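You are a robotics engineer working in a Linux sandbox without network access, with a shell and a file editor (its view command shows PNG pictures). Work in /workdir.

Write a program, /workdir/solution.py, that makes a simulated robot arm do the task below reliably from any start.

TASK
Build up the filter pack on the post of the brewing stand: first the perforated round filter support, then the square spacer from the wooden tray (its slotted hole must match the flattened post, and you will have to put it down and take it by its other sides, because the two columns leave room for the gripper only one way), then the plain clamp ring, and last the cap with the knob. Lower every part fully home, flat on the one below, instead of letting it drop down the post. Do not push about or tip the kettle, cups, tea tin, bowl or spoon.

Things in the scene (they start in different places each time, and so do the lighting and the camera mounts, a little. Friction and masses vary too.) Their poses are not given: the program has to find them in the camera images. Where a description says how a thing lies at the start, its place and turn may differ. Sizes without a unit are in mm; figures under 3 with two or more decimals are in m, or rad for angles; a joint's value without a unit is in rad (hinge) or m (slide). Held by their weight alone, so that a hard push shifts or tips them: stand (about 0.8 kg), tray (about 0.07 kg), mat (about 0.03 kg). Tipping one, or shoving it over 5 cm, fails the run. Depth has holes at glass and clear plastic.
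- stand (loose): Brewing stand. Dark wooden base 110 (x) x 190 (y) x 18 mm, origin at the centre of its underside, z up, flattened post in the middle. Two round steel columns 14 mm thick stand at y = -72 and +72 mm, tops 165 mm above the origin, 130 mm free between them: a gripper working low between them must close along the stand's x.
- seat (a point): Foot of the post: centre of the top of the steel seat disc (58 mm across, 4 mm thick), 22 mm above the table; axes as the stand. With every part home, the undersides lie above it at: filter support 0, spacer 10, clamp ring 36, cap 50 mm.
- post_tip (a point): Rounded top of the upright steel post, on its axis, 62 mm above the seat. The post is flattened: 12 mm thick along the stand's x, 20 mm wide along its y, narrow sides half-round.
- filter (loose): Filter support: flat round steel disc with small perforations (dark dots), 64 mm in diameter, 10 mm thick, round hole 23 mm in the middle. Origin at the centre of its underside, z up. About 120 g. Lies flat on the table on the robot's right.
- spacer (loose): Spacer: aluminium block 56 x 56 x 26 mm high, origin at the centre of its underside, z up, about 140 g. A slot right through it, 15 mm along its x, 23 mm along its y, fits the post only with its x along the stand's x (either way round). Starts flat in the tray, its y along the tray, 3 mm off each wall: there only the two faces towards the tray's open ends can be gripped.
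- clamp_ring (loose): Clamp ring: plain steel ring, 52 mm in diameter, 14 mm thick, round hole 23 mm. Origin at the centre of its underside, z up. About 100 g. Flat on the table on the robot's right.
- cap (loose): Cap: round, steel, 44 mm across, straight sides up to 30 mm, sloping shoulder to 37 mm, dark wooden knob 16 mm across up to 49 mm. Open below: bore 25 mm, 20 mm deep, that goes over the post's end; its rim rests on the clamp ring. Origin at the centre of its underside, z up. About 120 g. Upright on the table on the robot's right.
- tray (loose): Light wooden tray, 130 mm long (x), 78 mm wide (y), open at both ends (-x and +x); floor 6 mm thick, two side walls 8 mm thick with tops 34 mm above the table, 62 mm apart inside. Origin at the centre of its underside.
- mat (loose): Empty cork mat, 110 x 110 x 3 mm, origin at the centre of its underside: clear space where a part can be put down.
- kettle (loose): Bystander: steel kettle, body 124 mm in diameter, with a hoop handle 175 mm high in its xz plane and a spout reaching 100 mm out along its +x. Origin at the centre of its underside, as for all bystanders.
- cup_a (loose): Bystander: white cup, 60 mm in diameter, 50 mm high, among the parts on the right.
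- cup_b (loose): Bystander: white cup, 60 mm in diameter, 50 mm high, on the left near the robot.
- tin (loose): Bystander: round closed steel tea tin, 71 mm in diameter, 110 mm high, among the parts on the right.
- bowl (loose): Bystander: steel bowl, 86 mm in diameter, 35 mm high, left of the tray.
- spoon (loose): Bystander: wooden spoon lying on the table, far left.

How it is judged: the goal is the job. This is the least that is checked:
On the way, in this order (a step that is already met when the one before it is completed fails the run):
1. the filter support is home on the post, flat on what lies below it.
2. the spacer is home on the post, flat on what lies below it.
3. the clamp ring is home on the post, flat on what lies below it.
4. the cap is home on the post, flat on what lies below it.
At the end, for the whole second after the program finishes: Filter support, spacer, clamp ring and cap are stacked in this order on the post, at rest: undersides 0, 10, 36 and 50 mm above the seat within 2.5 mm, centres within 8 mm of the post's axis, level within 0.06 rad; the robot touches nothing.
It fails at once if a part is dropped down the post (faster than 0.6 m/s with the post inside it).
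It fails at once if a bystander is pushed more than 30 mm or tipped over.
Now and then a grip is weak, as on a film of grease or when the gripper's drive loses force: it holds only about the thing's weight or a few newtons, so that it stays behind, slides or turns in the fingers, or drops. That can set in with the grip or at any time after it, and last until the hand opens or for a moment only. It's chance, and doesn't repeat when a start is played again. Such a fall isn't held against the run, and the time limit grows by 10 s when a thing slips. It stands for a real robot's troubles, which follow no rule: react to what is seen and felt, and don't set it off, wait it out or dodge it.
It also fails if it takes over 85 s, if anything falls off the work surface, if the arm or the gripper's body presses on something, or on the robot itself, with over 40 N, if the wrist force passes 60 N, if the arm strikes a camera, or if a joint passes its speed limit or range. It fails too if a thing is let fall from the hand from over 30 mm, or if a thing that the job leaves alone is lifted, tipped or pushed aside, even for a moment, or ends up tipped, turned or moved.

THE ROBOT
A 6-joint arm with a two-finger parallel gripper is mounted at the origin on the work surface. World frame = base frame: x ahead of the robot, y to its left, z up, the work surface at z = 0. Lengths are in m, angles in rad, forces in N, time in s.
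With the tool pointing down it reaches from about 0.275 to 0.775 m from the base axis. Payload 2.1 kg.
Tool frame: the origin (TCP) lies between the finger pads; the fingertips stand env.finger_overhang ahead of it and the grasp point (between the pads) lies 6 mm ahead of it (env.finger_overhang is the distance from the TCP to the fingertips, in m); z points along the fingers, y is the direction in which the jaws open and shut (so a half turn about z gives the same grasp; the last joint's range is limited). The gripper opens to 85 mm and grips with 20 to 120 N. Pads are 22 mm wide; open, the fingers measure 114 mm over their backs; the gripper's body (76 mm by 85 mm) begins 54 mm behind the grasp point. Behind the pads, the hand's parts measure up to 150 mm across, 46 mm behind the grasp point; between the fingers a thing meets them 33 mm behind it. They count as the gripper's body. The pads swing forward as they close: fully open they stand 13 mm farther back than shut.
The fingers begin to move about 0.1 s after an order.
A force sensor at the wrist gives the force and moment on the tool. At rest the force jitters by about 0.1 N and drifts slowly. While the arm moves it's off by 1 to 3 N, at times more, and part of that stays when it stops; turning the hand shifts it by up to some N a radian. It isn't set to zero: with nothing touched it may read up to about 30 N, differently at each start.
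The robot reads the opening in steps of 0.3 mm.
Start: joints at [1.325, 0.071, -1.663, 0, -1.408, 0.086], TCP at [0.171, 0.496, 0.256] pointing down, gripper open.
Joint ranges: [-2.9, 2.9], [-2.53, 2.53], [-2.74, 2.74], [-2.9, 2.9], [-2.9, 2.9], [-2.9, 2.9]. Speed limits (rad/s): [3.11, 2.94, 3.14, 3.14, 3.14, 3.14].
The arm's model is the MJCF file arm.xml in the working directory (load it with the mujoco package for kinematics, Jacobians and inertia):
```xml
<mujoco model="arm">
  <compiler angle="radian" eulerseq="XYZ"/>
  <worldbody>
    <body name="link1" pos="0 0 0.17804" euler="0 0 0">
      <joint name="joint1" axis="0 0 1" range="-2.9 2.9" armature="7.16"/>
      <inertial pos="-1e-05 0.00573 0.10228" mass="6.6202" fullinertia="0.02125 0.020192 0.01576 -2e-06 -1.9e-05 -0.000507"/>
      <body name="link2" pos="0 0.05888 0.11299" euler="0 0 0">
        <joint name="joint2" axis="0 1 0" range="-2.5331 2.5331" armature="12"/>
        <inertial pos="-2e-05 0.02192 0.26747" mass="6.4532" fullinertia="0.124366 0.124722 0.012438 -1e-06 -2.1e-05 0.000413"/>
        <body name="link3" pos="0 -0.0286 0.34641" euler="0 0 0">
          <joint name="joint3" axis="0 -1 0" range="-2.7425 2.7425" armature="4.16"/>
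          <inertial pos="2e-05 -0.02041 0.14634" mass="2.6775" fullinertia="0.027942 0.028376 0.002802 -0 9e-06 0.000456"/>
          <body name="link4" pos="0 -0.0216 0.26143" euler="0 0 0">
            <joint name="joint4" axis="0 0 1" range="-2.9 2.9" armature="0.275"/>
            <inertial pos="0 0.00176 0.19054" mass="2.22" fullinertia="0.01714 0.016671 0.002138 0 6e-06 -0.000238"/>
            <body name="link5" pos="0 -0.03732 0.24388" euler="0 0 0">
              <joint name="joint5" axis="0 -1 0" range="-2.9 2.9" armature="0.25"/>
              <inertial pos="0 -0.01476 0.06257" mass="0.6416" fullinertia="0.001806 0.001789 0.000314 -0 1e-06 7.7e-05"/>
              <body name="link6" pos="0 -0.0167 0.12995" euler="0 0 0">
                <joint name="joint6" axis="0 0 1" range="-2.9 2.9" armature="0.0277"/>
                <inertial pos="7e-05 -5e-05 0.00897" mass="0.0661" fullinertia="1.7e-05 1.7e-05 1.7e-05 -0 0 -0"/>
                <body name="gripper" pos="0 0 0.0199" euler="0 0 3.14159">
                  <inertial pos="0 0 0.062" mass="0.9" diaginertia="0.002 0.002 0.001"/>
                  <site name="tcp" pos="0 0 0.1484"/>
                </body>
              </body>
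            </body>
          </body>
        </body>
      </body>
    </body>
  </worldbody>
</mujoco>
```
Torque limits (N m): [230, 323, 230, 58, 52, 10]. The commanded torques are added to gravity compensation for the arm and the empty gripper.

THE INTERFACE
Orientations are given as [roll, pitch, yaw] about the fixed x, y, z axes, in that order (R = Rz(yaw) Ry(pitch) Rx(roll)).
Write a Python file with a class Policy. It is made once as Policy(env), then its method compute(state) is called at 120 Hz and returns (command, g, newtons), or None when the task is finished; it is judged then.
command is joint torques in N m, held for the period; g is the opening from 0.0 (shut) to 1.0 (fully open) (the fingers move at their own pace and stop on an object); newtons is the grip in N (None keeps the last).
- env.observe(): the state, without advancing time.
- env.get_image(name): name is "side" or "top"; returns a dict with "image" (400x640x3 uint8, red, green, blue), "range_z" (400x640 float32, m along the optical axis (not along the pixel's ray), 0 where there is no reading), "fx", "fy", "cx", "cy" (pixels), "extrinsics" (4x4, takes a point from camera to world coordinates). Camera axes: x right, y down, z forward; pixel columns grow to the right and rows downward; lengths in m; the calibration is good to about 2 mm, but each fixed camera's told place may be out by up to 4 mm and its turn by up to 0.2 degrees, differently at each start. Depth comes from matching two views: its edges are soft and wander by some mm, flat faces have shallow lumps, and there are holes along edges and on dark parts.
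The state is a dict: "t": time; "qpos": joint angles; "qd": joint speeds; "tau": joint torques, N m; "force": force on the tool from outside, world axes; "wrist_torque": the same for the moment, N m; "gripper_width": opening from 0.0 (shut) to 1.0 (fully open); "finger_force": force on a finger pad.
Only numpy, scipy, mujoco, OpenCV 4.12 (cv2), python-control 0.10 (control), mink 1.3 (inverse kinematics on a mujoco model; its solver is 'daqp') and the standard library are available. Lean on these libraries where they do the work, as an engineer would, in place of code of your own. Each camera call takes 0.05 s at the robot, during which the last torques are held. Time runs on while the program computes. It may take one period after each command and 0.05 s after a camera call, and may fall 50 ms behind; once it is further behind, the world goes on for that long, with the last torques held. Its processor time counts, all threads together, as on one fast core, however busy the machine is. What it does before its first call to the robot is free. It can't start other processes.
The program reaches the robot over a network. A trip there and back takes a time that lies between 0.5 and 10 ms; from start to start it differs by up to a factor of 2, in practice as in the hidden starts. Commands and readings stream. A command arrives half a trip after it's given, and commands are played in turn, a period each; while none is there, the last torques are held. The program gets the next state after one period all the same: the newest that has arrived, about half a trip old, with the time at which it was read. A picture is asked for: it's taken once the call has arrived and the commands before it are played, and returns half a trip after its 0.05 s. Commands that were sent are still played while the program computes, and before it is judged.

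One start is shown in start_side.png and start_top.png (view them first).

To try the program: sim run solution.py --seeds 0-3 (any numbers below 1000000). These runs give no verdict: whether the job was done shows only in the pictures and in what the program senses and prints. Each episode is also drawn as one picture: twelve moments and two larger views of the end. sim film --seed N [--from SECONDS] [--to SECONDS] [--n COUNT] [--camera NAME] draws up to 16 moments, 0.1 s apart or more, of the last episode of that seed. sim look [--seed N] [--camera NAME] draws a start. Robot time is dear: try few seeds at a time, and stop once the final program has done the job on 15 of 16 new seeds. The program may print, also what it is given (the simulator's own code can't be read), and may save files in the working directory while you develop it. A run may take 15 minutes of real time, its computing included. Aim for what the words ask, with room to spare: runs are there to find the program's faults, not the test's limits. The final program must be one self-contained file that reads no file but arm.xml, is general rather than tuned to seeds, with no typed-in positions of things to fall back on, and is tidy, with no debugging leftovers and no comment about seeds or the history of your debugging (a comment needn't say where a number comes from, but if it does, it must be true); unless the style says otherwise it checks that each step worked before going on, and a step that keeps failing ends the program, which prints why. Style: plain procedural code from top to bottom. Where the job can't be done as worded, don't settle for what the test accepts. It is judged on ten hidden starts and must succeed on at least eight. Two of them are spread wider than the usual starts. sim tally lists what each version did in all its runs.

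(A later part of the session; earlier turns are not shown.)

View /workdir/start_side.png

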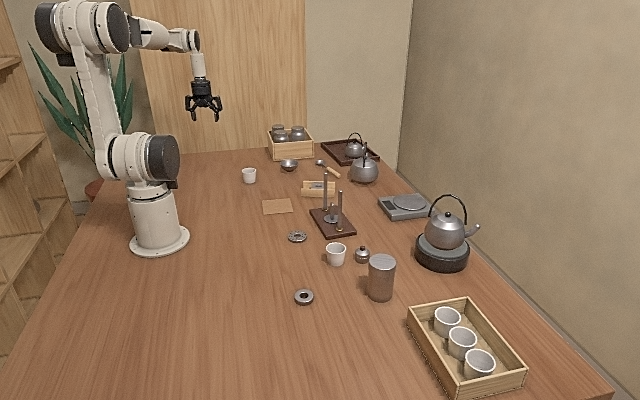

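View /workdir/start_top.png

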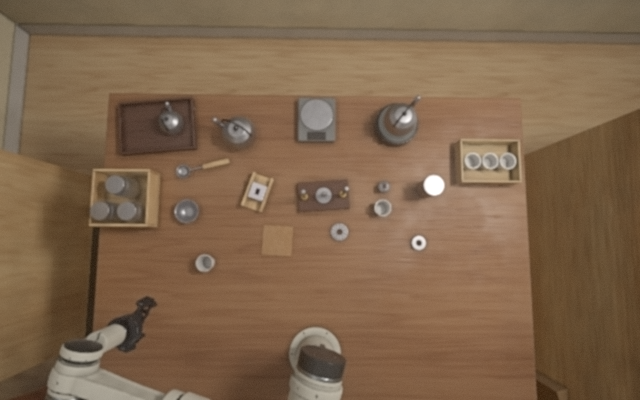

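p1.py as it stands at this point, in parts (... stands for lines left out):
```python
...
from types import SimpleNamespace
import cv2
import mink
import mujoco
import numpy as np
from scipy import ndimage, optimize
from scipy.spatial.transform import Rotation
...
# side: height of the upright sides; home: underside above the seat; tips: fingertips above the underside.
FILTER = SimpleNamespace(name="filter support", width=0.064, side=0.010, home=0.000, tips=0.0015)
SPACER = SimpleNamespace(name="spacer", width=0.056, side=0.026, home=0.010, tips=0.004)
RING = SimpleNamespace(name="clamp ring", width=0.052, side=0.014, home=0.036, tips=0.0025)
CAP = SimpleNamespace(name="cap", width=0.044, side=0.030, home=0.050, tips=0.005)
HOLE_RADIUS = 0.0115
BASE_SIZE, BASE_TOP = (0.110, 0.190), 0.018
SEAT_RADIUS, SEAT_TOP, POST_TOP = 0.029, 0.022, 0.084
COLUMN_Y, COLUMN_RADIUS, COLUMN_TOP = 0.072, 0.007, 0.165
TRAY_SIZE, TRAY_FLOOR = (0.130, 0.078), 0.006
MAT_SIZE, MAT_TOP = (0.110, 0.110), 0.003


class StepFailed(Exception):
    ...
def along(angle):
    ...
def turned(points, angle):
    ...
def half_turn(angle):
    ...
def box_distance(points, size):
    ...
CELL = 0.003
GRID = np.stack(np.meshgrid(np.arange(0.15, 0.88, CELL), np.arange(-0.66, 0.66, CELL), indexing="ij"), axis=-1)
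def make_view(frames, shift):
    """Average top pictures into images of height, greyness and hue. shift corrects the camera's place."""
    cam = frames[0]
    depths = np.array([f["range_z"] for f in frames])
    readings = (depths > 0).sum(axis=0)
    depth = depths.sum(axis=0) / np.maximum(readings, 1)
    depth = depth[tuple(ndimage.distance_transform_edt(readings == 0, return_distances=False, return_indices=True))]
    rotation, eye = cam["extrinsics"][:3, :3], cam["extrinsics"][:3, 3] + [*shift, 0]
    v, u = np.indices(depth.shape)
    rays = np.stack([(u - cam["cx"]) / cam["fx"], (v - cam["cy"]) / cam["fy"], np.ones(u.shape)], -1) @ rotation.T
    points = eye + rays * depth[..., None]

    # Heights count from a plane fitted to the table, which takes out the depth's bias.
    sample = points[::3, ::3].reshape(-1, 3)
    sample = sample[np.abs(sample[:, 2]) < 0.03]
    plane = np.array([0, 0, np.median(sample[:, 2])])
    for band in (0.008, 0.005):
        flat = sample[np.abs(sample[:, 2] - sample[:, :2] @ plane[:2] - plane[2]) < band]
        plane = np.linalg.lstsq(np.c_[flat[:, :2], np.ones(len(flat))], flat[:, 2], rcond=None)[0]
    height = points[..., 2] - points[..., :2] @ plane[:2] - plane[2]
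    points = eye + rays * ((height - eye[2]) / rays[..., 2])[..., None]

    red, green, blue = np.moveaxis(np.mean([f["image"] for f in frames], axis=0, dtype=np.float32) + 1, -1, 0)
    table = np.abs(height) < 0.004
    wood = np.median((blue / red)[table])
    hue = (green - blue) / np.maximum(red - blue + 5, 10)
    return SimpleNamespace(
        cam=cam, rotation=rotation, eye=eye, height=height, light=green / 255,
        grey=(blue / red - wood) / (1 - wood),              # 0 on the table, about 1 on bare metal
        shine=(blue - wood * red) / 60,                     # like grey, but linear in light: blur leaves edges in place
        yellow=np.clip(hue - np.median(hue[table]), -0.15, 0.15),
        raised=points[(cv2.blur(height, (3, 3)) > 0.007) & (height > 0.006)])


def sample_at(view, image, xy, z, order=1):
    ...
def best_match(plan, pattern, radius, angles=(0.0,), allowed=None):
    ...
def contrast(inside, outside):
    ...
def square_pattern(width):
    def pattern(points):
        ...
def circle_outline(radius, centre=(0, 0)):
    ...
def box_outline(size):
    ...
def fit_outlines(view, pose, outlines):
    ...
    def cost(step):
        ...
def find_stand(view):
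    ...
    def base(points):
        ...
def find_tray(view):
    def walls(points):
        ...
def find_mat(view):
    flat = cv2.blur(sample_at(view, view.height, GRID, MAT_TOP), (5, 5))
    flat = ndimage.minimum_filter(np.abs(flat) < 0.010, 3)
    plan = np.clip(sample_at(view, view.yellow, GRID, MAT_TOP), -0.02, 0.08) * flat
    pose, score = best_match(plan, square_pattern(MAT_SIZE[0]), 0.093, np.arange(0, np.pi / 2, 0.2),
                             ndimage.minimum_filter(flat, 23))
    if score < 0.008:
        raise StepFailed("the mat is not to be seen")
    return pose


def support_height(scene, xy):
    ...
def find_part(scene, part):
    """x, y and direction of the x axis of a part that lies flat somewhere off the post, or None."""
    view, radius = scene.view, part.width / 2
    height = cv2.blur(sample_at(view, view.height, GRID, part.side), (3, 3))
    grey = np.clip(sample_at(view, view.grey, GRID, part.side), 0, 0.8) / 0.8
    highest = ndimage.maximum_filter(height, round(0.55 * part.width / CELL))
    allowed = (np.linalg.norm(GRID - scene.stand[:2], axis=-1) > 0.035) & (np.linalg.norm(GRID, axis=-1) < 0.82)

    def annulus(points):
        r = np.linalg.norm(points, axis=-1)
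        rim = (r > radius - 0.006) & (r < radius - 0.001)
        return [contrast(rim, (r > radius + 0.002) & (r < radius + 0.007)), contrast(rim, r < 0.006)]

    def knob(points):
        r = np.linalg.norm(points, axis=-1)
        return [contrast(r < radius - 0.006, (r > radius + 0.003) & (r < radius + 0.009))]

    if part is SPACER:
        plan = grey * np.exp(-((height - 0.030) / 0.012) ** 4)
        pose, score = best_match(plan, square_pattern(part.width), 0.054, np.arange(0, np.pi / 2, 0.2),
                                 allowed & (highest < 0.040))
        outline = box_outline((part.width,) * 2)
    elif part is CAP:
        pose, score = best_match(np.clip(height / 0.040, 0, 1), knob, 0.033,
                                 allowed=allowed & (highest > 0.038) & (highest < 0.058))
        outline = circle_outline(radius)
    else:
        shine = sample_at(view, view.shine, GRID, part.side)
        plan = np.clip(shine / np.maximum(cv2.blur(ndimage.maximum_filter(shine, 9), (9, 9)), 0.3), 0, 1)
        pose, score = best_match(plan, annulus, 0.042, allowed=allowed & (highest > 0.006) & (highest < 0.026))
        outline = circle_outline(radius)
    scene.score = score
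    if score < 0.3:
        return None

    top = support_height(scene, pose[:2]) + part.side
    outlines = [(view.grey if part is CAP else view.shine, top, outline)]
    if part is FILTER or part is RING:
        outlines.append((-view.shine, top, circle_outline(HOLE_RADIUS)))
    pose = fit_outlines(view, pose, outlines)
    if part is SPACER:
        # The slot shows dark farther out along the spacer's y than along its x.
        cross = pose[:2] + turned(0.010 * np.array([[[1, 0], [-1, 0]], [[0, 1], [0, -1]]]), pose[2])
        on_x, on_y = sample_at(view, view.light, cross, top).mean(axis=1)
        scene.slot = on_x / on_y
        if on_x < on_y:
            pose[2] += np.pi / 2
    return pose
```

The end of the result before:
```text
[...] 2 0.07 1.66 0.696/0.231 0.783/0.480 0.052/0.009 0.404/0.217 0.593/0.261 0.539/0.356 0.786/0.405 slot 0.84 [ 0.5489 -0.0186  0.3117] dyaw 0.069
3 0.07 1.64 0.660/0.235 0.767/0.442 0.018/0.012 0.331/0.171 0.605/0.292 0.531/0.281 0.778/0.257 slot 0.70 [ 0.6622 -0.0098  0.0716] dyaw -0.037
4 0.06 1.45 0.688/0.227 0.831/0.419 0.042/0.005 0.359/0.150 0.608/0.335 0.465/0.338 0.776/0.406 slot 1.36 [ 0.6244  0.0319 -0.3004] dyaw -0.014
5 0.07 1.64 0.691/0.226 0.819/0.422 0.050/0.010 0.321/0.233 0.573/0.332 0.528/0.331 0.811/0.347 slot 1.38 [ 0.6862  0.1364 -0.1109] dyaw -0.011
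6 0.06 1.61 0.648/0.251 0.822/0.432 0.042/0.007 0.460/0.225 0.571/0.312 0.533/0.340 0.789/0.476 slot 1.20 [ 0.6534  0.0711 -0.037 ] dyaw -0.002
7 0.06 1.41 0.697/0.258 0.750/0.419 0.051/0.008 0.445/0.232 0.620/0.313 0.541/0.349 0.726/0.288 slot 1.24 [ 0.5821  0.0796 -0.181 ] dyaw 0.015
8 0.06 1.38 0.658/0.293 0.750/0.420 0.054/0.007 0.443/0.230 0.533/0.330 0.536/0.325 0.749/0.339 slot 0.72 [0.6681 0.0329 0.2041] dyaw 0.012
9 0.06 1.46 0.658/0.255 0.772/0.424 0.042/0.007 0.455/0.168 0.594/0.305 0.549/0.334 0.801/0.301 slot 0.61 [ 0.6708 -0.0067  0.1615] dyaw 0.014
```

```bash
cd /workdir; sed -i '/scene.score = score/d; /scene.slot = /d; s/if score < 0.3:/if score < 0.2:/; s/if score < 0.008:/if score < 0.005:/' p1.py
cat > p2.py <<'E'


# ---------------------------------------------------------------- planning

def hand_clearance(points, xy, jaw, opening, tips_z):
    """Least sideways gap between raised points and the upright hand, whose jaws move along the direction jaw."""
    local = turned(points[:, :2] - xy, -jaw)
    rise = points[:, 2] + np.where(points[:, 2] > 0.022, 0.010, 0) - tips_z      # depth reads thin rims too low
    length = np.interp(rise, [0.030, 0.055], [opening + 0.029, 0.150])
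    width = np.interp(rise, [0.030, 0.045, 0.062, 0.066], [0.022, 0.040, 0.040, 0.076])
    return box_distance(local, np.c_[length, width])[rise > 0].min(initial=0.030)


def neighbours(scene, part, xy, floor):
    """Raised points around a part, without its own and those of the surface it lies on."""
    points, eye = scene.view.raised, scene.view.eye
    points = points[(np.linalg.norm(points[:, :2] - xy, axis=1) < 0.13) & (points[:, 2] > floor + 0.007)]
    radius = part.width * (0.71 if part is SPACER else 0.5) + 0.006
    own = np.zeros(len(points), bool)
    for z in (floor, floor + part.side):
        crossing = eye[:2] + (points[:, :2] - eye[:2]) * (z - eye[2]) / (points[:, 2:] - eye[2])
        own |= np.linalg.norm(crossing - xy, axis=1) < radius
    return points[~own | (points[:, 2] > floor + part.side + 0.025)]


def best_jaw(clearance, preferred):
    """The jaw direction with the most clearance, and among equals the nearest to the preferred one."""
    turns = np.linspace(-np.pi / 2, np.pi / 2, 36, endpoint=False)
    return preferred + max(turns, key=lambda turn: clearance(preferred + turn) - 0.002 * abs(turn))


def tool_yaw(jaw, xy, near):
    """Of the tool yaws that close along jaw and keep the last joint in range, the nearest to near."""
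    bearing = np.arctan2(xy[1], xy[0])
    yaws = bearing + half_turn(jaw + np.pi / 2 - bearing) + np.pi * np.array([-1, 0, 1])
    return min(yaws[np.abs(yaws - bearing) < 2.6], key=lambda yaw: abs(yaw - near))


def cell_of(xy):
    index = np.clip(np.round((np.asarray(xy) - GRID[0, 0]) / CELL).astype(int), 0, np.array(GRID.shape[:2]) - 1)
    return index[..., 0], index[..., 1]


def make_skyline(scene):
    """Plan of the least fingertip height at which the hand, however it is turned, touches nothing."""
    def spread(plan, radius):
        return cv2.dilate(plan, cv2.getStructuringElement(cv2.MORPH_ELLIPSE, (2 * round(radius / CELL) + 1,) * 2))

    tops = np.zeros(GRID.shape[:2], np.float32)
    np.maximum.at(tops, cell_of(scene.view.raised[:, :2]), scene.view.raised[:, 2] + 0.005)
    for side in (-1, 1):
        column = circle_outline(COLUMN_RADIUS, (0, side * COLUMN_Y))[0]
        tops[cell_of(scene.stand[:2] + turned(column, scene.stand[2]))] = COLUMN_TOP
    tops[cell_of(scene.stand[:2])] = PACK_TOP
    return np.maximum(spread(tops, 0.069), spread(tops, 0.093) - 0.035)


def plan_route(scene, start, goal):
    """A short, low curve between two places that keeps over bare table where it can: control points and height."""
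    u = np.linspace(0, 1, 40)[:, None]
    middle = (start + goal) / 2
    best, least = None, np.inf
    for bend in np.arange(-0.3, 0.31, 0.05):
        control = np.array([start, middle + bend * middle / np.linalg.norm(middle), goal])
        path = bezier(control, u)
        heights = scene.skyline[cell_of(path)]
        reach = np.linalg.norm(path, axis=1)
        cost = (np.linalg.norm(np.diff(path, axis=0), axis=1).sum() + 2 * heights.max() + 4 * heights.mean()
                + 50 * np.abs(reach - np.clip(reach, 0.32, 0.75)).max())
        if cost < least:
            best, least = (control, heights.max()), cost
    return best


def bezier(control, u):
    return (1 - u) ** 2 * control[0] + 2 * u * (1 - u) * control[1] + u ** 2 * control[2]


# ---------------------------------------------------------------- the arm

PERIOD = 1 / 120
FULL_OPENING = 0.085
GRIP_FORCE = 40.0
GAIN_P, GAIN_D, GAIN_I = 700.0, 42.0, 3000.0
DRY_FRICTION = np.array([1.7, 3.0, 2.1, 0.4, 0.4, 0.09])
VISCOUS_FRICTION = np.array([1.1, 2.0, 2.0, 0.25, 0.25, 0.15])

MODEL = mujoco.MjModel.from_xml_path("arm.xml")
MODEL.opt.gravity[:] = 0
DATA = mujoco.MjData(MODEL)
REFERENCE = mink.Configuration(MODEL)
TCP_TASK = mink.FrameTask("tcp", "site", position_cost=1.0, orientation_cost=1.0)

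# pose is the commanded x, y, z and yaw of the downward tool; held is the jaws' width on a part, or None.
robot = SimpleNamespace()


def start_robot(env):
    robot.env = env
    robot.force = None
    read_state(env.observe())
    axes = DATA.site("tcp").xmat.reshape(3, 3)
    robot.pose = np.r_[robot.tcp, np.arctan2(axes[1, 0], axes[0, 0])]
    REFERENCE.update(robot.state["qpos"])
    robot.q, robot.qd, robot.integral = joints_for(robot.pose), np.zeros(6), np.zeros(6)
    robot.opening, robot.held = FULL_OPENING, None


def read_state(state):
    robot.state = state
    robot.width = state["gripper_width"] * FULL_OPENING
    robot.force = state["force"] if robot.force is None else 0.6 * robot.force + 0.4 * state["force"]
    DATA.qpos[:], DATA.qvel[:] = state["qpos"], state["qd"]
    mujoco.mj_forward(MODEL, DATA)
    robot.tcp = DATA.site("tcp").xpos.copy()


def joints_for(pose):
    turn = mink.SO3.from_matrix(Rotation.from_euler("xyz", [np.pi, 0, pose[3]]).as_matrix())
    TCP_TASK.set_target(mink.SE3.from_rotation_and_translation(turn, pose[:3]))
    for _ in range(2):
        REFERENCE.integrate_inplace(mink.solve_ik(REFERENCE, [TCP_TASK], PERIOD, "daqp", 1e-6), PERIOD)
    return REFERENCE.q


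def servo():
    """The command that tracks robot.pose: computed torque with friction fed forward."""
    q = joints_for(robot.pose)
    qd = (q - robot.q) / PERIOD
    error = robot.q - robot.state["qpos"]
    robot.integral = np.clip(robot.integral + error * PERIOD, -0.002, 0.002)
    acceleration = ((qd - robot.qd) / PERIOD + GAIN_P * error + GAIN_D * (robot.qd - robot.state["qd"])
                    + GAIN_I * robot.integral)
    torque = np.zeros(6)
    mujoco.mj_mulM(MODEL, DATA, torque, acceleration)
    torque += DATA.qfrc_bias + DRY_FRICTION * np.tanh(qd / 0.01) + VISCOUS_FRICTION * qd
    robot.q, robot.qd = q, qd
    return torque, robot.opening / FULL_OPENING, GRIP_FORCE


def finger_length(opening):
    """How far the fingertips stand ahead of the TCP; the pads swing on an arc as they close."""
    return robot.env.finger_overhang - 0.0572 + np.sqrt(0.0575 ** 2 - (opening / 2 - 0.0055) ** 2)


def grip_height(part, underside):
    """Height of the TCP when it holds a part whose underside is at the given height."""
    return underside + part.tips + finger_length(part.width)


def part_lost():
    return robot.held is not None and robot.width < robot.held - 0.003


def check_grip():
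    if part_lost():
        robot.held = None
        raise StepFailed("it slipped from the fingers")


def wait(seconds):
    for _ in range(round(seconds / PERIOD)):
        yield servo()


def follow(legs):
    """Play minimum-jerk legs (start time, duration, control poses), added together. Brakes if the part is lost."""
    origin, clock, rate = robot.pose.copy(), 0.0, 1.0
    while rate > 0 and clock < max(begin + duration for begin, duration, _ in legs):
        if part_lost():
            rate -= PERIOD / 0.25
        clock += max(rate, 0) * PERIOD
        robot.pose = origin.copy()
        for begin, duration, control in legs:
            u = min(max((clock - begin) / duration, 0), 1)
            robot.pose += bezier(control, u ** 3 * (10 - 15 * u + 6 * u * u)) - control[0]
        yield servo()
    check_grip()


def leg_time(length, turn=0.0):
    """Duration of a minimum-jerk leg within the limits on speed and acceleration; gentler with a part in hand."""
    speed, acceleration = (0.8, 2.5) if robot.held is None else (0.55, 1.6)
    return max(0.2, 1.875 * length / speed, np.sqrt(5.8 * length / acceleration), 1.875 * abs(turn) / 2.4)


def straight_leg(begin, step):
    step = np.asarray(step, float)
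    return begin, leg_time(np.linalg.norm(step[:3]), step[3]), np.outer([0, 0.5, 1], step)


def move_to(xy, z):
    yield from follow([straight_leg(0, np.r_[xy, z, robot.pose[3]] - robot.pose)])


def porch(scene):
    """The place in front of the stand from which the hand passes in between the columns."""
    return scene.stand[:2] - 0.105 * along(scene.stand[2])


def in_gate(scene, xy, yaw):
    """Whether a hand at xy is between the columns and the porch, with its jaws along the stand's x."""
    x, y = turned(xy - scene.stand[:2], -scene.stand[2])
    return -0.1 < x < 0.02 and abs(y) < 0.018 and abs(half_turn(yaw - np.pi / 2 - scene.stand[2])) < 0.1


def travel(scene, xy, z, yaw):
    """Rise, cross over to xy clear of everything and come down to z, with the corners rounded."""
    here = robot.pose.copy()
    leaving, entering = in_gate(scene, here[:2], here[3]), in_gate(scene, xy, yaw)
    control, skyline = plan_route(scene, porch(scene) if leaving else here[:2], porch(scene) if entering else xy)
    cruise = max(skyline + robot.env.finger_overhang + (0.020 if robot.held is None else 0.040), z)
    if leaving:
        cruise = max(cruise, POST_TOP + robot.env.finger_overhang + 0.010)
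    legs = []

    def add(duration, control):
        begin = legs[-1][0] + legs[-1][1] - 0.3 * min(legs[-1][1], duration) if legs else 0
        legs.append((begin, duration, control))

    if cruise > here[2]:
        add(*straight_leg(0, [0, 0, cruise - here[2], 0])[1:])
    if leaving:
        add(*straight_leg(0, [*(control[0] - here[:2]), 0, 0])[1:])
    path = bezier(control, np.linspace(0, 1, 20)[:, None])
    swing = np.diff(np.arctan2(path[:, 1], path[:, 0])) * 19
    turn = max(np.abs(swing).max(), np.abs(swing - (yaw - here[3])).max())
    add(leg_time(np.linalg.norm(np.diff(path, axis=0), axis=1).sum(), turn),
        np.c_[control, np.zeros(3), np.linspace(here[3], yaw, 3)])
    if entering:
        add(*straight_leg(0, [*(xy - control[2]), 0, 0])[1:])
    if max(cruise, here[2]) > z:
        add(*straight_leg(0, [0, 0, z - max(cruise, here[2]), 0])[1:])
    yield from follow(legs)


def zero_force():
    """Stand still and take the force that is read as the force of touching nothing."""
    yield from wait(0.05)
    readings = []
    for command in wait(0.1):
        readings.append(robot.state["force"])
        yield command
    robot.force_zero = np.mean(readings, axis=0)


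def lower(z, expect=(), push=4.0, comply=False):
    """Go down to z by feel, slowly near the heights in expect. Returns whether something stopped the hand first.

    With comply, the hand gives way to sideways forces, so that the post's rounded top leads a hole onto it.
    """
    velocity, pressed, mark = np.zeros(3), 0.0, robot.pose[2]
    while robot.pose[2] > z + 0.0001:
        force = robot.force - robot.force_zero
        gap = min((abs(robot.pose[2] - height) for height in expect), default=1.0)
        speed = min(0.040, 0.010 + 8 * max(gap - 0.002, 0), 0.004 + 12 * (robot.pose[2] - z))
        if force[2] > 2.0:
            speed = min(speed, 0.005 * np.clip((push - force[2]) / 3, -2, 1))
        elif pressed > 0:
            speed = min(speed, 0.005)
        wanted = np.array([0, 0, -speed])
        if comply:
            sideways = np.linalg.norm(force[:2]) + 1e-9
            wanted[:2] = force[:2] / sideways * np.clip(0.004 * (sideways - 1.0), 0, 0.012)
        velocity += 0.5 * (wanted - velocity)
        robot.pose[:3] += velocity * PERIOD
        if robot.pose[2] < mark - 0.0004:
            pressed, mark = 0.0, robot.pose[2]
        if force[2] > 2.0:
            pressed += PERIOD
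        if pressed > (0.35 if comply else 0.1):
            return True
        yield servo()
        check_grip()
    return False


def set_fingers(opening):
    """Order an opening and wait until the fingers have come to rest."""
    robot.opening, robot.held = opening, None
    yield from wait(0.16)
    for _ in range(15):
        before = robot.width
        yield from wait(0.06)
        if abs(robot.width - before) < 0.0004:
            break


# ---------------------------------------------------------------- the job

def open_width(part):
    return min(part.width + (0.026 if part is SPACER else 0.016), FULL_OPENING)


def look(scene):
    """Take a new view. The arm must be still and empty: it rests without torque while the program computes."""
    yield np.zeros(6), robot.opening / FULL_OPENING, GRIP_FORCE
    scene.frames = [robot.env.get_image("top") for _ in range(4)]
    scene.view = make_view(scene.frames, scene.shift)


def step_back_and_look(scene, side):
    """Draw the arm out of the top camera's way, to the left (side 1) or right (-1), and look."""
    xy = np.array([0.17, 0.28 * side])
    bearing = np.arctan2(xy[1], xy[0])
    yield from travel(scene, xy, 0.24, np.clip(robot.pose[3], bearing - 2.5, bearing + 2.5))
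    yield from wait(0.1)
    yield from look(scene)


def update_stand(scene):
    scene.stand = find_stand(scene.view)
    scene.skyline = make_skyline(scene)


def grip(scene, part, xy, jaw, floor):
    """Close the fingers on a part that lies at xy on a surface of height floor."""
    robot.opening = open_width(part)
    z = grip_height(part, floor)
    yield from travel(scene, xy, z + min(part.side, 0.015), tool_yaw(jaw, xy, robot.pose[3]))
    yield from zero_force()
    if (yield from lower(z)):
        raise StepFailed("the fingers met something on the way down")
    yield from set_fingers(part.width - 0.012)
    if abs(robot.width - part.width) > 0.003:
        raise StepFailed(f"the fingers closed to {robot.width * 1000:.0f} mm")
    robot.held = robot.width


def pick(scene, part, pose):
    """Grip a part where it lies. Returns whether it is held the way it must go onto the post."""
    floor = support_height(scene, pose[:2])
    points = neighbours(scene, part, pose[:2], floor)

    def clearance(jaw):
        return hand_clearance(points, pose[:2], jaw, open_width(part), floor + part.tips)

    if part is not SPACER:
        yield from grip(scene, part, pose[:2], best_jaw(clearance, scene.stand[2]), floor)
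        return True
    fits = floor != TRAY_FLOOR and clearance(pose[2]) >= min(0.005, clearance(pose[2] + np.pi / 2))
    yield from grip(scene, part, pose[:2], pose[2] + (0 if fits else np.pi / 2), floor)
    return fits


def put_on_mat(scene, part):
    """Set the held part down on the mat, where the hand has room both ways. Returns the jaws' direction."""
    xy = scene.mat[:2]
    points = neighbours(scene, part, xy, MAT_TOP)
    jaw = best_jaw(lambda jaw: min(hand_clearance(points, xy, jaw + turn, FULL_OPENING, MAT_TOP)
                                   for turn in (0, np.pi / 2)), robot.pose[3] - np.pi / 2)
    z = grip_height(part, MAT_TOP)
    yield from travel(scene, xy, z + part.side, tool_yaw(jaw, xy, robot.pose[3]))
    yield from zero_force()
    yield from lower(z - MAT_TOP - 0.001, expect=[z])
    yield from set_fingers(open_width(part))
    return jaw


def thread(scene, part):
    """Carry the held part over the post and lower it home."""
    xy = scene.stand[:2]
    top, home = grip_height(part, POST_TOP), grip_height(part, SEAT_TOP + part.home)
    yield from travel(scene, xy, top + part.side + 0.002, tool_yaw(scene.stand[2], xy, robot.pose[3]))
    yield from zero_force()
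    stopped = yield from lower(home - 0.002, expect=[top - 0.001, top - 0.004, home], comply=True)
    print(part.name, stopped, robot.state["t"], "gap", (robot.tcp[2] - home) * 1000, "xy", turned(robot.tcp[:2] - xy, -scene.stand[2]) * 1000, robot.width)
    if not stopped or abs(robot.tcp[2] - home) > 0.0015:
        raise StepFailed("not home")
    yield from set_fingers(open_width(part))


def job():
    scene = SimpleNamespace(shift=np.zeros(2))
    yield from look(scene)
    update_stand(scene)
    scene.tray, scene.mat = find_tray(scene.view), find_mat(scene.view)
    try:
        yield from pick(scene, SPACER, find_part(scene, SPACER))
        jaw = yield from put_on_mat(scene, SPACER)
        scene.skyline = np.maximum(scene.skyline, 0.03)
        yield from grip(scene, SPACER, scene.mat[:2], jaw + np.pi / 2, MAT_TOP)
        known = robot.tcp[:2]
        yield from set_fingers(open_width(SPACER))
        yield from step_back_and_look(scene, -1)
        seen = find_part(scene, SPACER)
        scene.shift = known - seen[:2]
        print("shift", scene.shift * 1000, half_turn(seen[2] - jaw - np.pi / 2), robot.state["t"])
        scene.view = make_view(scene.frames, scene.shift)
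        update_stand(scene)
        poses = [find_part(scene, part) for part in (FILTER, SPACER, RING, CAP)]
        for part, pose in zip((FILTER, SPACER, RING, CAP), poses):
            yield from pick(scene, part, pose)
            yield from thread(scene, part)
        yield from move_to(robot.pose[:2], 0.18)
    except StepFailed as why:
        print(robot.state["t"], why)
        yield from wait(1.0)


class Policy:
    def __init__(self, env):
        start_robot(env)
        self.commands = job()

    def compute(self, state):
        read_state(state)
        return next(self.commands, None)
E
python - <<'E'
s=open('p1.py').read()
s=s.replace("SEAT_RADIUS, SEAT_TOP, POST_TOP = 0.029, 0.022, 0.084","SEAT_RADIUS, SEAT_TOP, POST_TOP, PACK_TOP = 0.029, 0.022, 0.084, 0.121")
s=s.replace("    return SimpleNamespace(\n        cam","    arm = ndimage.maximum_filter(height > 0.195, 11)\n    return SimpleNamespace(\n        cam").replace("& (height > 0.006)])","& (height > 0.006) & ~arm])")
open('p1.py','w').write(s)
E
cat > hook.py <<'E'

import pickle as _pk, time as _t
_P=Policy; _log=[]; _views=[]; _mv=make_view
def make_view(frames,shift):
    if not _views or _views[-1] is not frames: _views.append(frames)
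    return _mv(frames,shift)
class Policy(_P):
    def compute(self,st):
        c=super().compute(st)
        _log.append(np.r_[st['t'],robot.tcp,robot.pose[:4],st['force']-getattr(robot,'force_zero',st['force']),robot.width,st['finger_force'],st['wrist_torque'],st['qpos'],robot.held or 0])
        if c is None: _pk.dump((np.array(_log),_views),open('data/r_%d.pkl'%_t.time_ns(),'wb'))
        return c
E
cat > pl.py <<'E'
import pickle,sys,glob,numpy as np,matplotlib.pyplot as P
L,_=pickle.load(open(sorted(glob.glob('data/r_*'))[int(sys.argv[1])],'rb'))
if len(sys.argv)>2: L=L[(L[:,0]>float(sys.argv[2]))&(L[:,0]<float(sys.argv[3]))]
f,a=P.subplots(5,1,figsize=(20,13),sharex=True)
for x,(n,y) in zip(a,(('z',L[:,3]*1e3),('err',(L[:,1:4]-np.roll(L[:,4:7],1,0)).clip(-.004,.004)*1e3),('F',L[:,8:11]),('grip',np.c_[L[:,11]*1e3,L[:,12]]),('T',L[:,13:16]))): x.plot(L[:,0],y);x.set_title(n);x.grid()
P.tight_layout();P.savefig('b.png',dpi=85)
E
cat p1.py p2.py hook.py > dev.py; time sim run dev.py --seeds 0-2; python pl.py 0
```

View /workdir/b.png

```text
seed 0: ran (34.32 s, 1.27 s of it while the program computed)
  peaks (forces smoothed over 0.04 s; joint_speed as a share of its limit): {'wrist_N': 21.04, 'joint_speed': 0.75}
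  printed:
    shift [-3.6707543 -1.0897865] -0.008070693183680477 11.8167
    filter support True 19.5 gap 0.9789180403861203 xy [0.06190553 0.07497645] 0.06107259953161593
    spacer True 28.35 gap 0.4287950090456627 xy [0.08616607 0.01404529] 0.054906615925058556
    32.0167 it slipped from the fingers
seed 1: ran (47.42 s, 1.48 s of it while the program computed)
  peaks (forces smoothed over 0.04 s; joint_speed as a share of its limit): {'wrist_N': 16.39, 'joint_speed': 0.93}
  printed:
    shift [ 2.45330251 -5.97162006] -0.00360089620673687 12.0417
    filter support True 21.1833 gap 0.7236297540248599 xy [0.10008286 0.03466766] 0.06077898126463701
    spacer True 29.5583 gap 0.39807363434926635 xy [ 0.17635454 -0.24562149] 0.054906615925058556
    clamp ring True 37.075 gap 0.7596260931861248 xy [0.07134223 0.00795085] 0.05020872365339579
    cap True 45.35 gap 0.3993937356109589 xy [ 0.01846028 -0.03945322] 0.042281030444964875
seed 2: ran (45.81 s, 1.26 s of it while the program computed)
  peaks (forces smoothed over 0.04 s; joint_speed as a share of its limit): {'wrist_N': 17.44, 'joint_speed': 0.75}
  printed:
    shift [-4.95099095 -0.23783849] -0.0017778080656478679 11.675
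    filter support True 20.0583 gap 1.3436564221894902 xy [ 0.08211168 -0.02286907] 0.06136621779859485
    spacer True 28.3333 gap 0.3845994259343566 xy [0.07912525 0.03707551] 0.054906615925058556
    clamp ring True 35.2 gap 0.7073657723385279 xy [0.08678548 0.02396734] 0.049621487119437944
    cap True 43.7417 gap 0.483589114809474 xy [0.0376154  0.03384546] 0.042281030444964875
seed 0 drawn, picture: /workdir/pics/film_14_0.png
seed 1 drawn, picture: /workdir/pics/film_14_1.png
seed 2 drawn, picture: /workdir/pics/film_14_2.png
3 run

real	1m57.981s
user	0m0.038s
sys	0m0.015s
```

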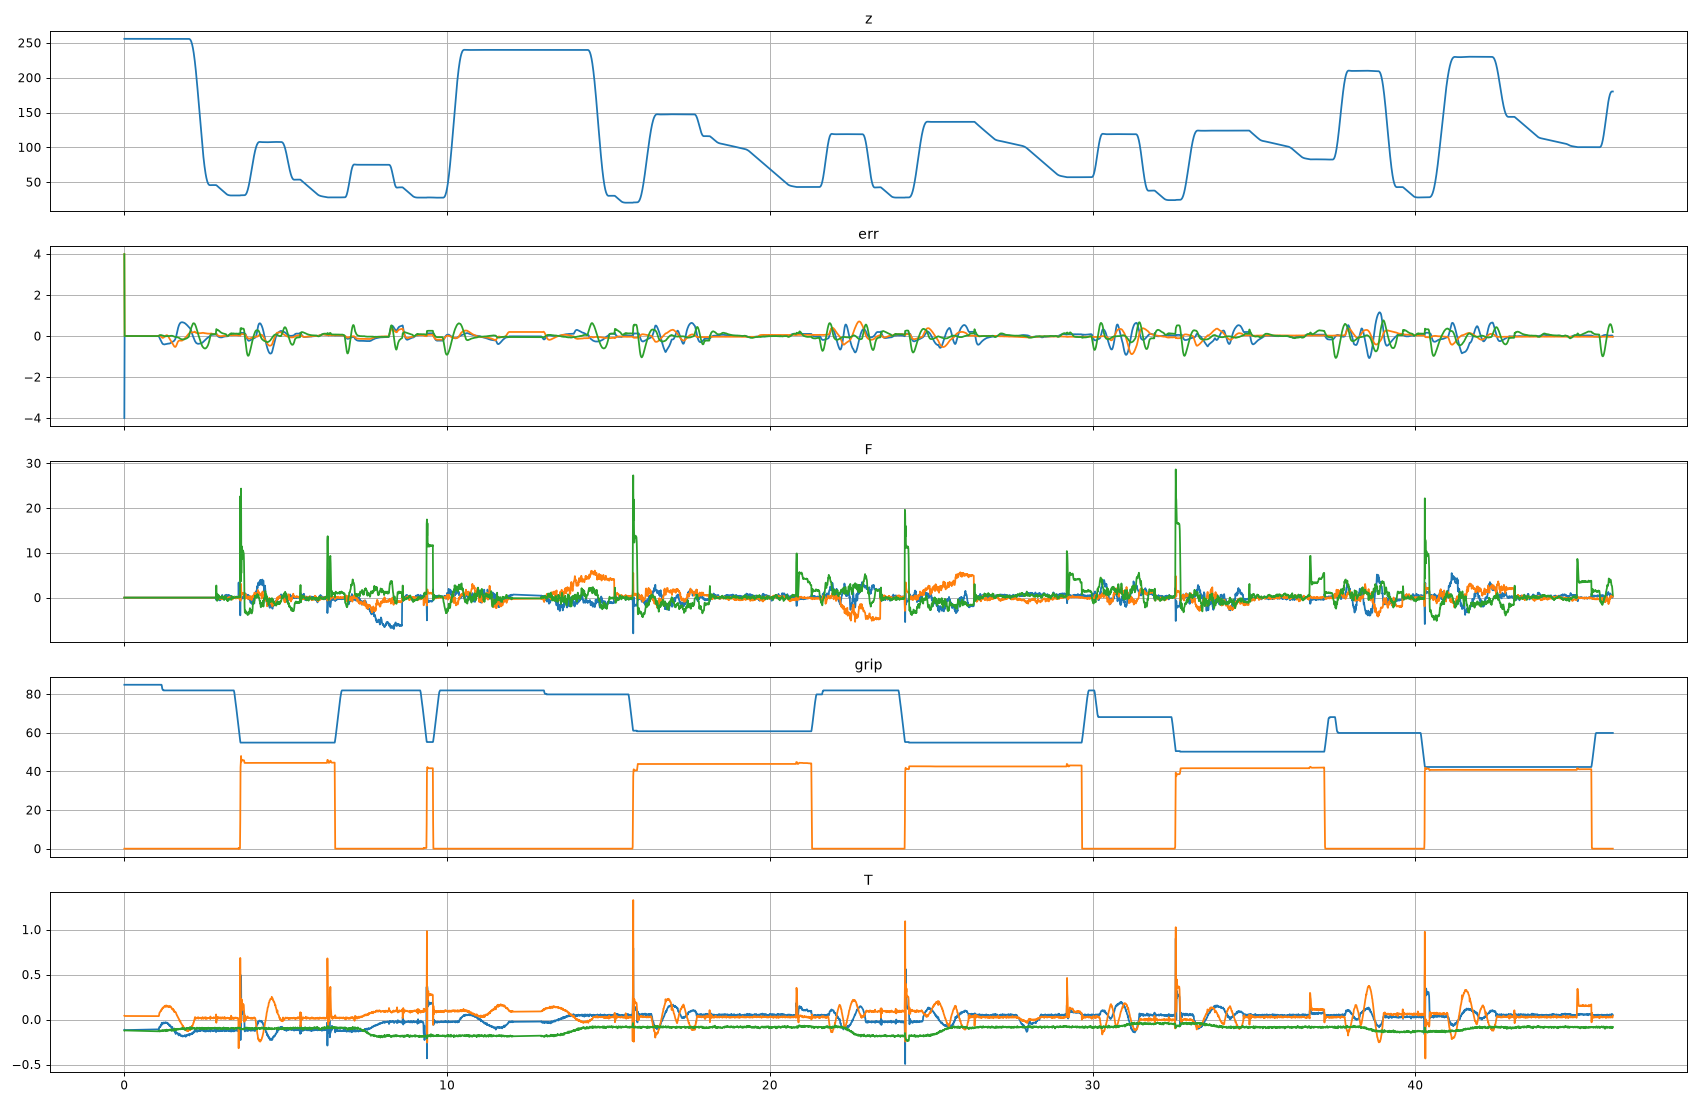

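```bash
cd /workdir; ls -la data/r_*; python - <<'E'
import pickle,glob,numpy as np
np.set_printoptions(precision=4,suppress=True,linewidth=200)
for f in sorted(glob.glob('data/r_*')):
    L,_=pickle.load(open(f,'rb')); v=np.abs(np.diff(L[:,16:22],axis=0))/np.maximum(np.diff(L[:,0]),.008)[:,None]
    print(f,L[-1,0],v.max(0),L[v.argmax(0),0])
    if L[-1,0]<40: print(L[(L[:,0]>31)&(L[:,0]<32.3)][::4,:13])
E
sim film --seed 0 --from 31.5 --to 34 --n 8; sim tally
```

View /workdir/pics/film_14_1.png

View /workdir/pics/film_14_0.png

```text
-rw-r--r-- 1 agent agent 15315236 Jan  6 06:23 data/r_1799216625256421868.pkl
-rw-r--r-- 1 agent agent 15030956 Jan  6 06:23 data/r_1799216626764703175.pkl
-rw-r--r-- 1 agent agent 15284876 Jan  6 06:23 data/r_1799216628683778297.pkl
data/r_1799216625256421868.pkl 46.1167 [1.791  2.5673 2.9182 0.018  1.295  2.4061] [11.3    38.7167 38.75   24.1833 10.175   7.6417]
data/r_1799216626764703175.pkl 33.0167 [1.8158 1.7335 2.0081 0.0242 1.2252 2.4258] [11.175   1.75    1.8     9.3167 13.625  29.8   ]
[[31.0083  0.5072 -0.2668  0.0265  0.5072 -0.2669  0.0261  1.8352  0.2688  0.322  -0.4358  0.0681  0.    ]
 [31.0417  0.5072 -0.2669  0.0254  0.5072 -0.2669  0.0252  1.8352  0.1188  0.1318 -0.7732  0.0681  0.    ]
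 [31.075   0.5073 -0.2669  0.0248  0.5072 -0.2669  0.0246  1.8352 -0.3081  0.0801 -0.3915  0.0681  0.    ]
 [31.1083  0.5073 -0.2669  0.0244  0.5072 -0.2669  0.0242  1.8352 -0.1316  0.1745 -0.2934  0.0681  0.    ]
 [31.1417  0.5073 -0.2669  0.0242  0.5072 -0.2669  0.0241  1.8352  0.1052  0.3319  0.089   0.0681  0.    ]
 [31.175   0.5073 -0.2669  0.0242  0.5072 -0.2669  0.0241  1.8352  0.5065  0.3095  0.3025  0.0681  0.    ]
 [31.2083  0.5073 -0.2669  0.0242  0.5072 -0.2669  0.0241  1.8352  0.0514  0.265  -0.0656  0.0681  0.    ]
 [31.2417  0.5073 -0.2669  0.0242  0.5072 -0.2669  0.0241  1.8352  0.1862  0.393  -0.3261  0.0681  0.    ]
 [31.275   0.5073 -0.2669  0.0242  0.5072 -0.2669  0.0241  1.8352  0.3609  0.3329 -0.4662  0.0646  0.    ]
 [31.3083  0.5073 -0.2669  0.0242  0.5072 -0.2669  0.0241  1.8352  0.5216  0.3119 -0.1609  0.0599  0.    ]
 [31.3417  0.5073 -0.2669  0.0242  0.5072 -0.2669  0.0241  1.8352  0.1593  0.2043 -0.0332  0.0549  0.    ]
 [31.375   0.5073 -0.267   0.0243  0.5072 -0.2669  0.0241  1.8352 -5.6209  3.9936 30.3415  0.0502 33.7101]
 [31.4083  0.5073 -0.267   0.0246  0.5072 -0.2669  0.0241  1.8352 -1.2816  2.2702 16.5694  0.0499 38.5499]
 [31.4417  0.5073 -0.267   0.0246  0.5072 -0.2669  0.0241  1.8352 -1.3953  2.1086 15.8519  0.0499 38.6883]
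 [31.475   0.5073 -0.267   0.0246  0.5072 -0.2669  0.0241  1.8352 -1.3868  2.1087 15.8477  0.0499 38.6879]
 [31.5083  0.5073 -0.267   0.0246  0.5072 -0.2669  0.0243  1.8352 -0.2548  1.3626 11.5141  0.0499 39.2553]
 [31.5417  0.5073 -0.267   0.0251  0.5072 -0.2669  0.0255  1.8352 -0.0342  0.5356 -2.4238  0.0499 41.5863]
 [31.575   0.5073 -0.267   0.0269  0.5072 -0.2669  0.0282  1.8352  0.1085  0.1662 -2.7871  0.049  46.5988]
 [31.6083  0.5071 -0.2669  0.0304  0.5072 -0.2669  0.0324  1.8352 -0.2178  0.165  -2.6792  0.049  46.5929]
 [31.6417  0.507  -0.2668  0.0359  0.5072 -0.2669  0.0385  1.8352 -0.3111  0.8163 -2.5134  0.0499 15.0834]
 [31.675   0.507  -0.2668  0.0432  0.5072 -0.2669  0.0462  1.8352  0.5573  0.5526 -2.5351  0.0502  5.0249]
 [31.7083  0.507  -0.2668  0.0522  0.5072 -0.2669  0.0554  1.8352 -1.1098  0.6191 -1.925   0.0502  3.8547]
 [31.7417  0.507  -0.2669  0.0625  0.5072 -0.2669  0.0657  1.8352 -0.3656  1.6125 -0.3084  0.0493  0.    ]
 [31.775   0.5071 -0.2669  0.0735  0.5072 -0.2669  0.0762  1.8352  0.9091  0.4888  1.4157  0.0443  0.    ]
 [31.8083  0.5071 -0.2669  0.0835  0.5072 -0.2669  0.0855  1.8352  0.2248  0.3301  1.312   0.0405  0.    ]
 [31.8417  0.5071 -0.2669  0.0918  0.5072 -0.2669  0.0933  1.8352  0.0419  0.3423  1.1437  0.0399  0.    ]
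 [31.875   0.5072 -0.2669  0.0984  0.5072 -0.2669  0.0994  1.8352 -0.514   0.8753  1.1833  0.0399  0.    ]
 [31.9083  0.5072 -0.2669  0.1033  0.5072 -0.2669  0.104   1.8352  0.1164  0.2545  0.6754  0.0399  0.    ]
 [31.9417  0.5072 -0.2669  0.1066  0.5072 -0.2669  0.107   1.8352 -0.0891  0.049   0.5817  0.0399  0.    ]
 [31.975   0.5072 -0.2669  0.1085  0.5072 -0.2669  0.1086  1.8352 -0.3258  0.2825  0.9501  0.0399  0.    ]
 [32.0083  0.5072 -0.2669  0.109   0.5072 -0.2669  0.1088  1.8352  0.2204  0.3517  0.7869  0.0399  0.    ]
 [32.0417  0.5072 -0.2669  0.1089  0.5072 -0.2669  0.1088  1.8352  0.4527  0.5435 -0.0718  0.0399  0.    ]
 [32.075   0.5072 -0.2669  0.1088  0.5072 -0.2669  0.1088  1.8352 -0.0411  0.5098 -0.3985  0.0399  0.    ]
 [32.1083  0.5072 -0.2669  0.1089  0.5072 -0.2669  0.1088  1.8352  0.0311  0.5026 -0.3321  0.0399  0.    ]
 [32.1417  0.5072 -0.2669  0.1089  0.5072 -0.2669  0.1088  1.8352  0.0896  0.3334 -0.0176  0.0399  0.    ]
 [32.175   0.5072 -0.2669  0.1089  0.5072 -0.2669  0.1088  1.8352 -0.0215  0.3516 -0.1042  0.0399  0.    ]
 [32.2083  0.5072 -0.2669  0.1089  0.5072 -0.2669  0.1088  1.8352  0.0672  0.3961 -0.1373  0.0399  0.    ]
 [32.2417  0.5072 -0.2669  0.1089  0.5072 -0.2669  0.1088  1.8352  0.0574  0.4563 -0.2354  0.0399  0.    ]
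 [32.275   0.5072 -0.2669  0.1089  0.5072 -0.2669  0.1088  1.8352 -0.0458  0.41   -0.2353  0.0399  0.    ]]
data/r_1799216628683778297.pkl 44.5083 [1.7305 2.0805 2.2007 0.0308 1.0762 2.4416] [10.9917 12.8917 12.975   3.4     9.9167 32.0167]
picture: /workdir/pics/part_0_0.png
version 1, grab.py: 1 runs, on seeds 0; peak wrist force 0 N, highest fall 0 mm, largest shift of a thing to be left alone 0 mm
version 2, grab.py: 9 runs, on seeds 1-9; peak wrist force 0 N, highest fall 0 mm, largest shift of a thing to be left alone 0 mm
version 3, ctl.py: 1 runs, on seeds 0; peak wrist force 10 N, highest fall 0 mm, largest shift of a thing to be left alone 0 mm
version 4, dev.py: 3 runs, on seeds 0-2; peak wrist force 21 N, highest fall 10 mm, largest shift of a thing to be left alone 0 mm
The program as it stands hasn't run.
```

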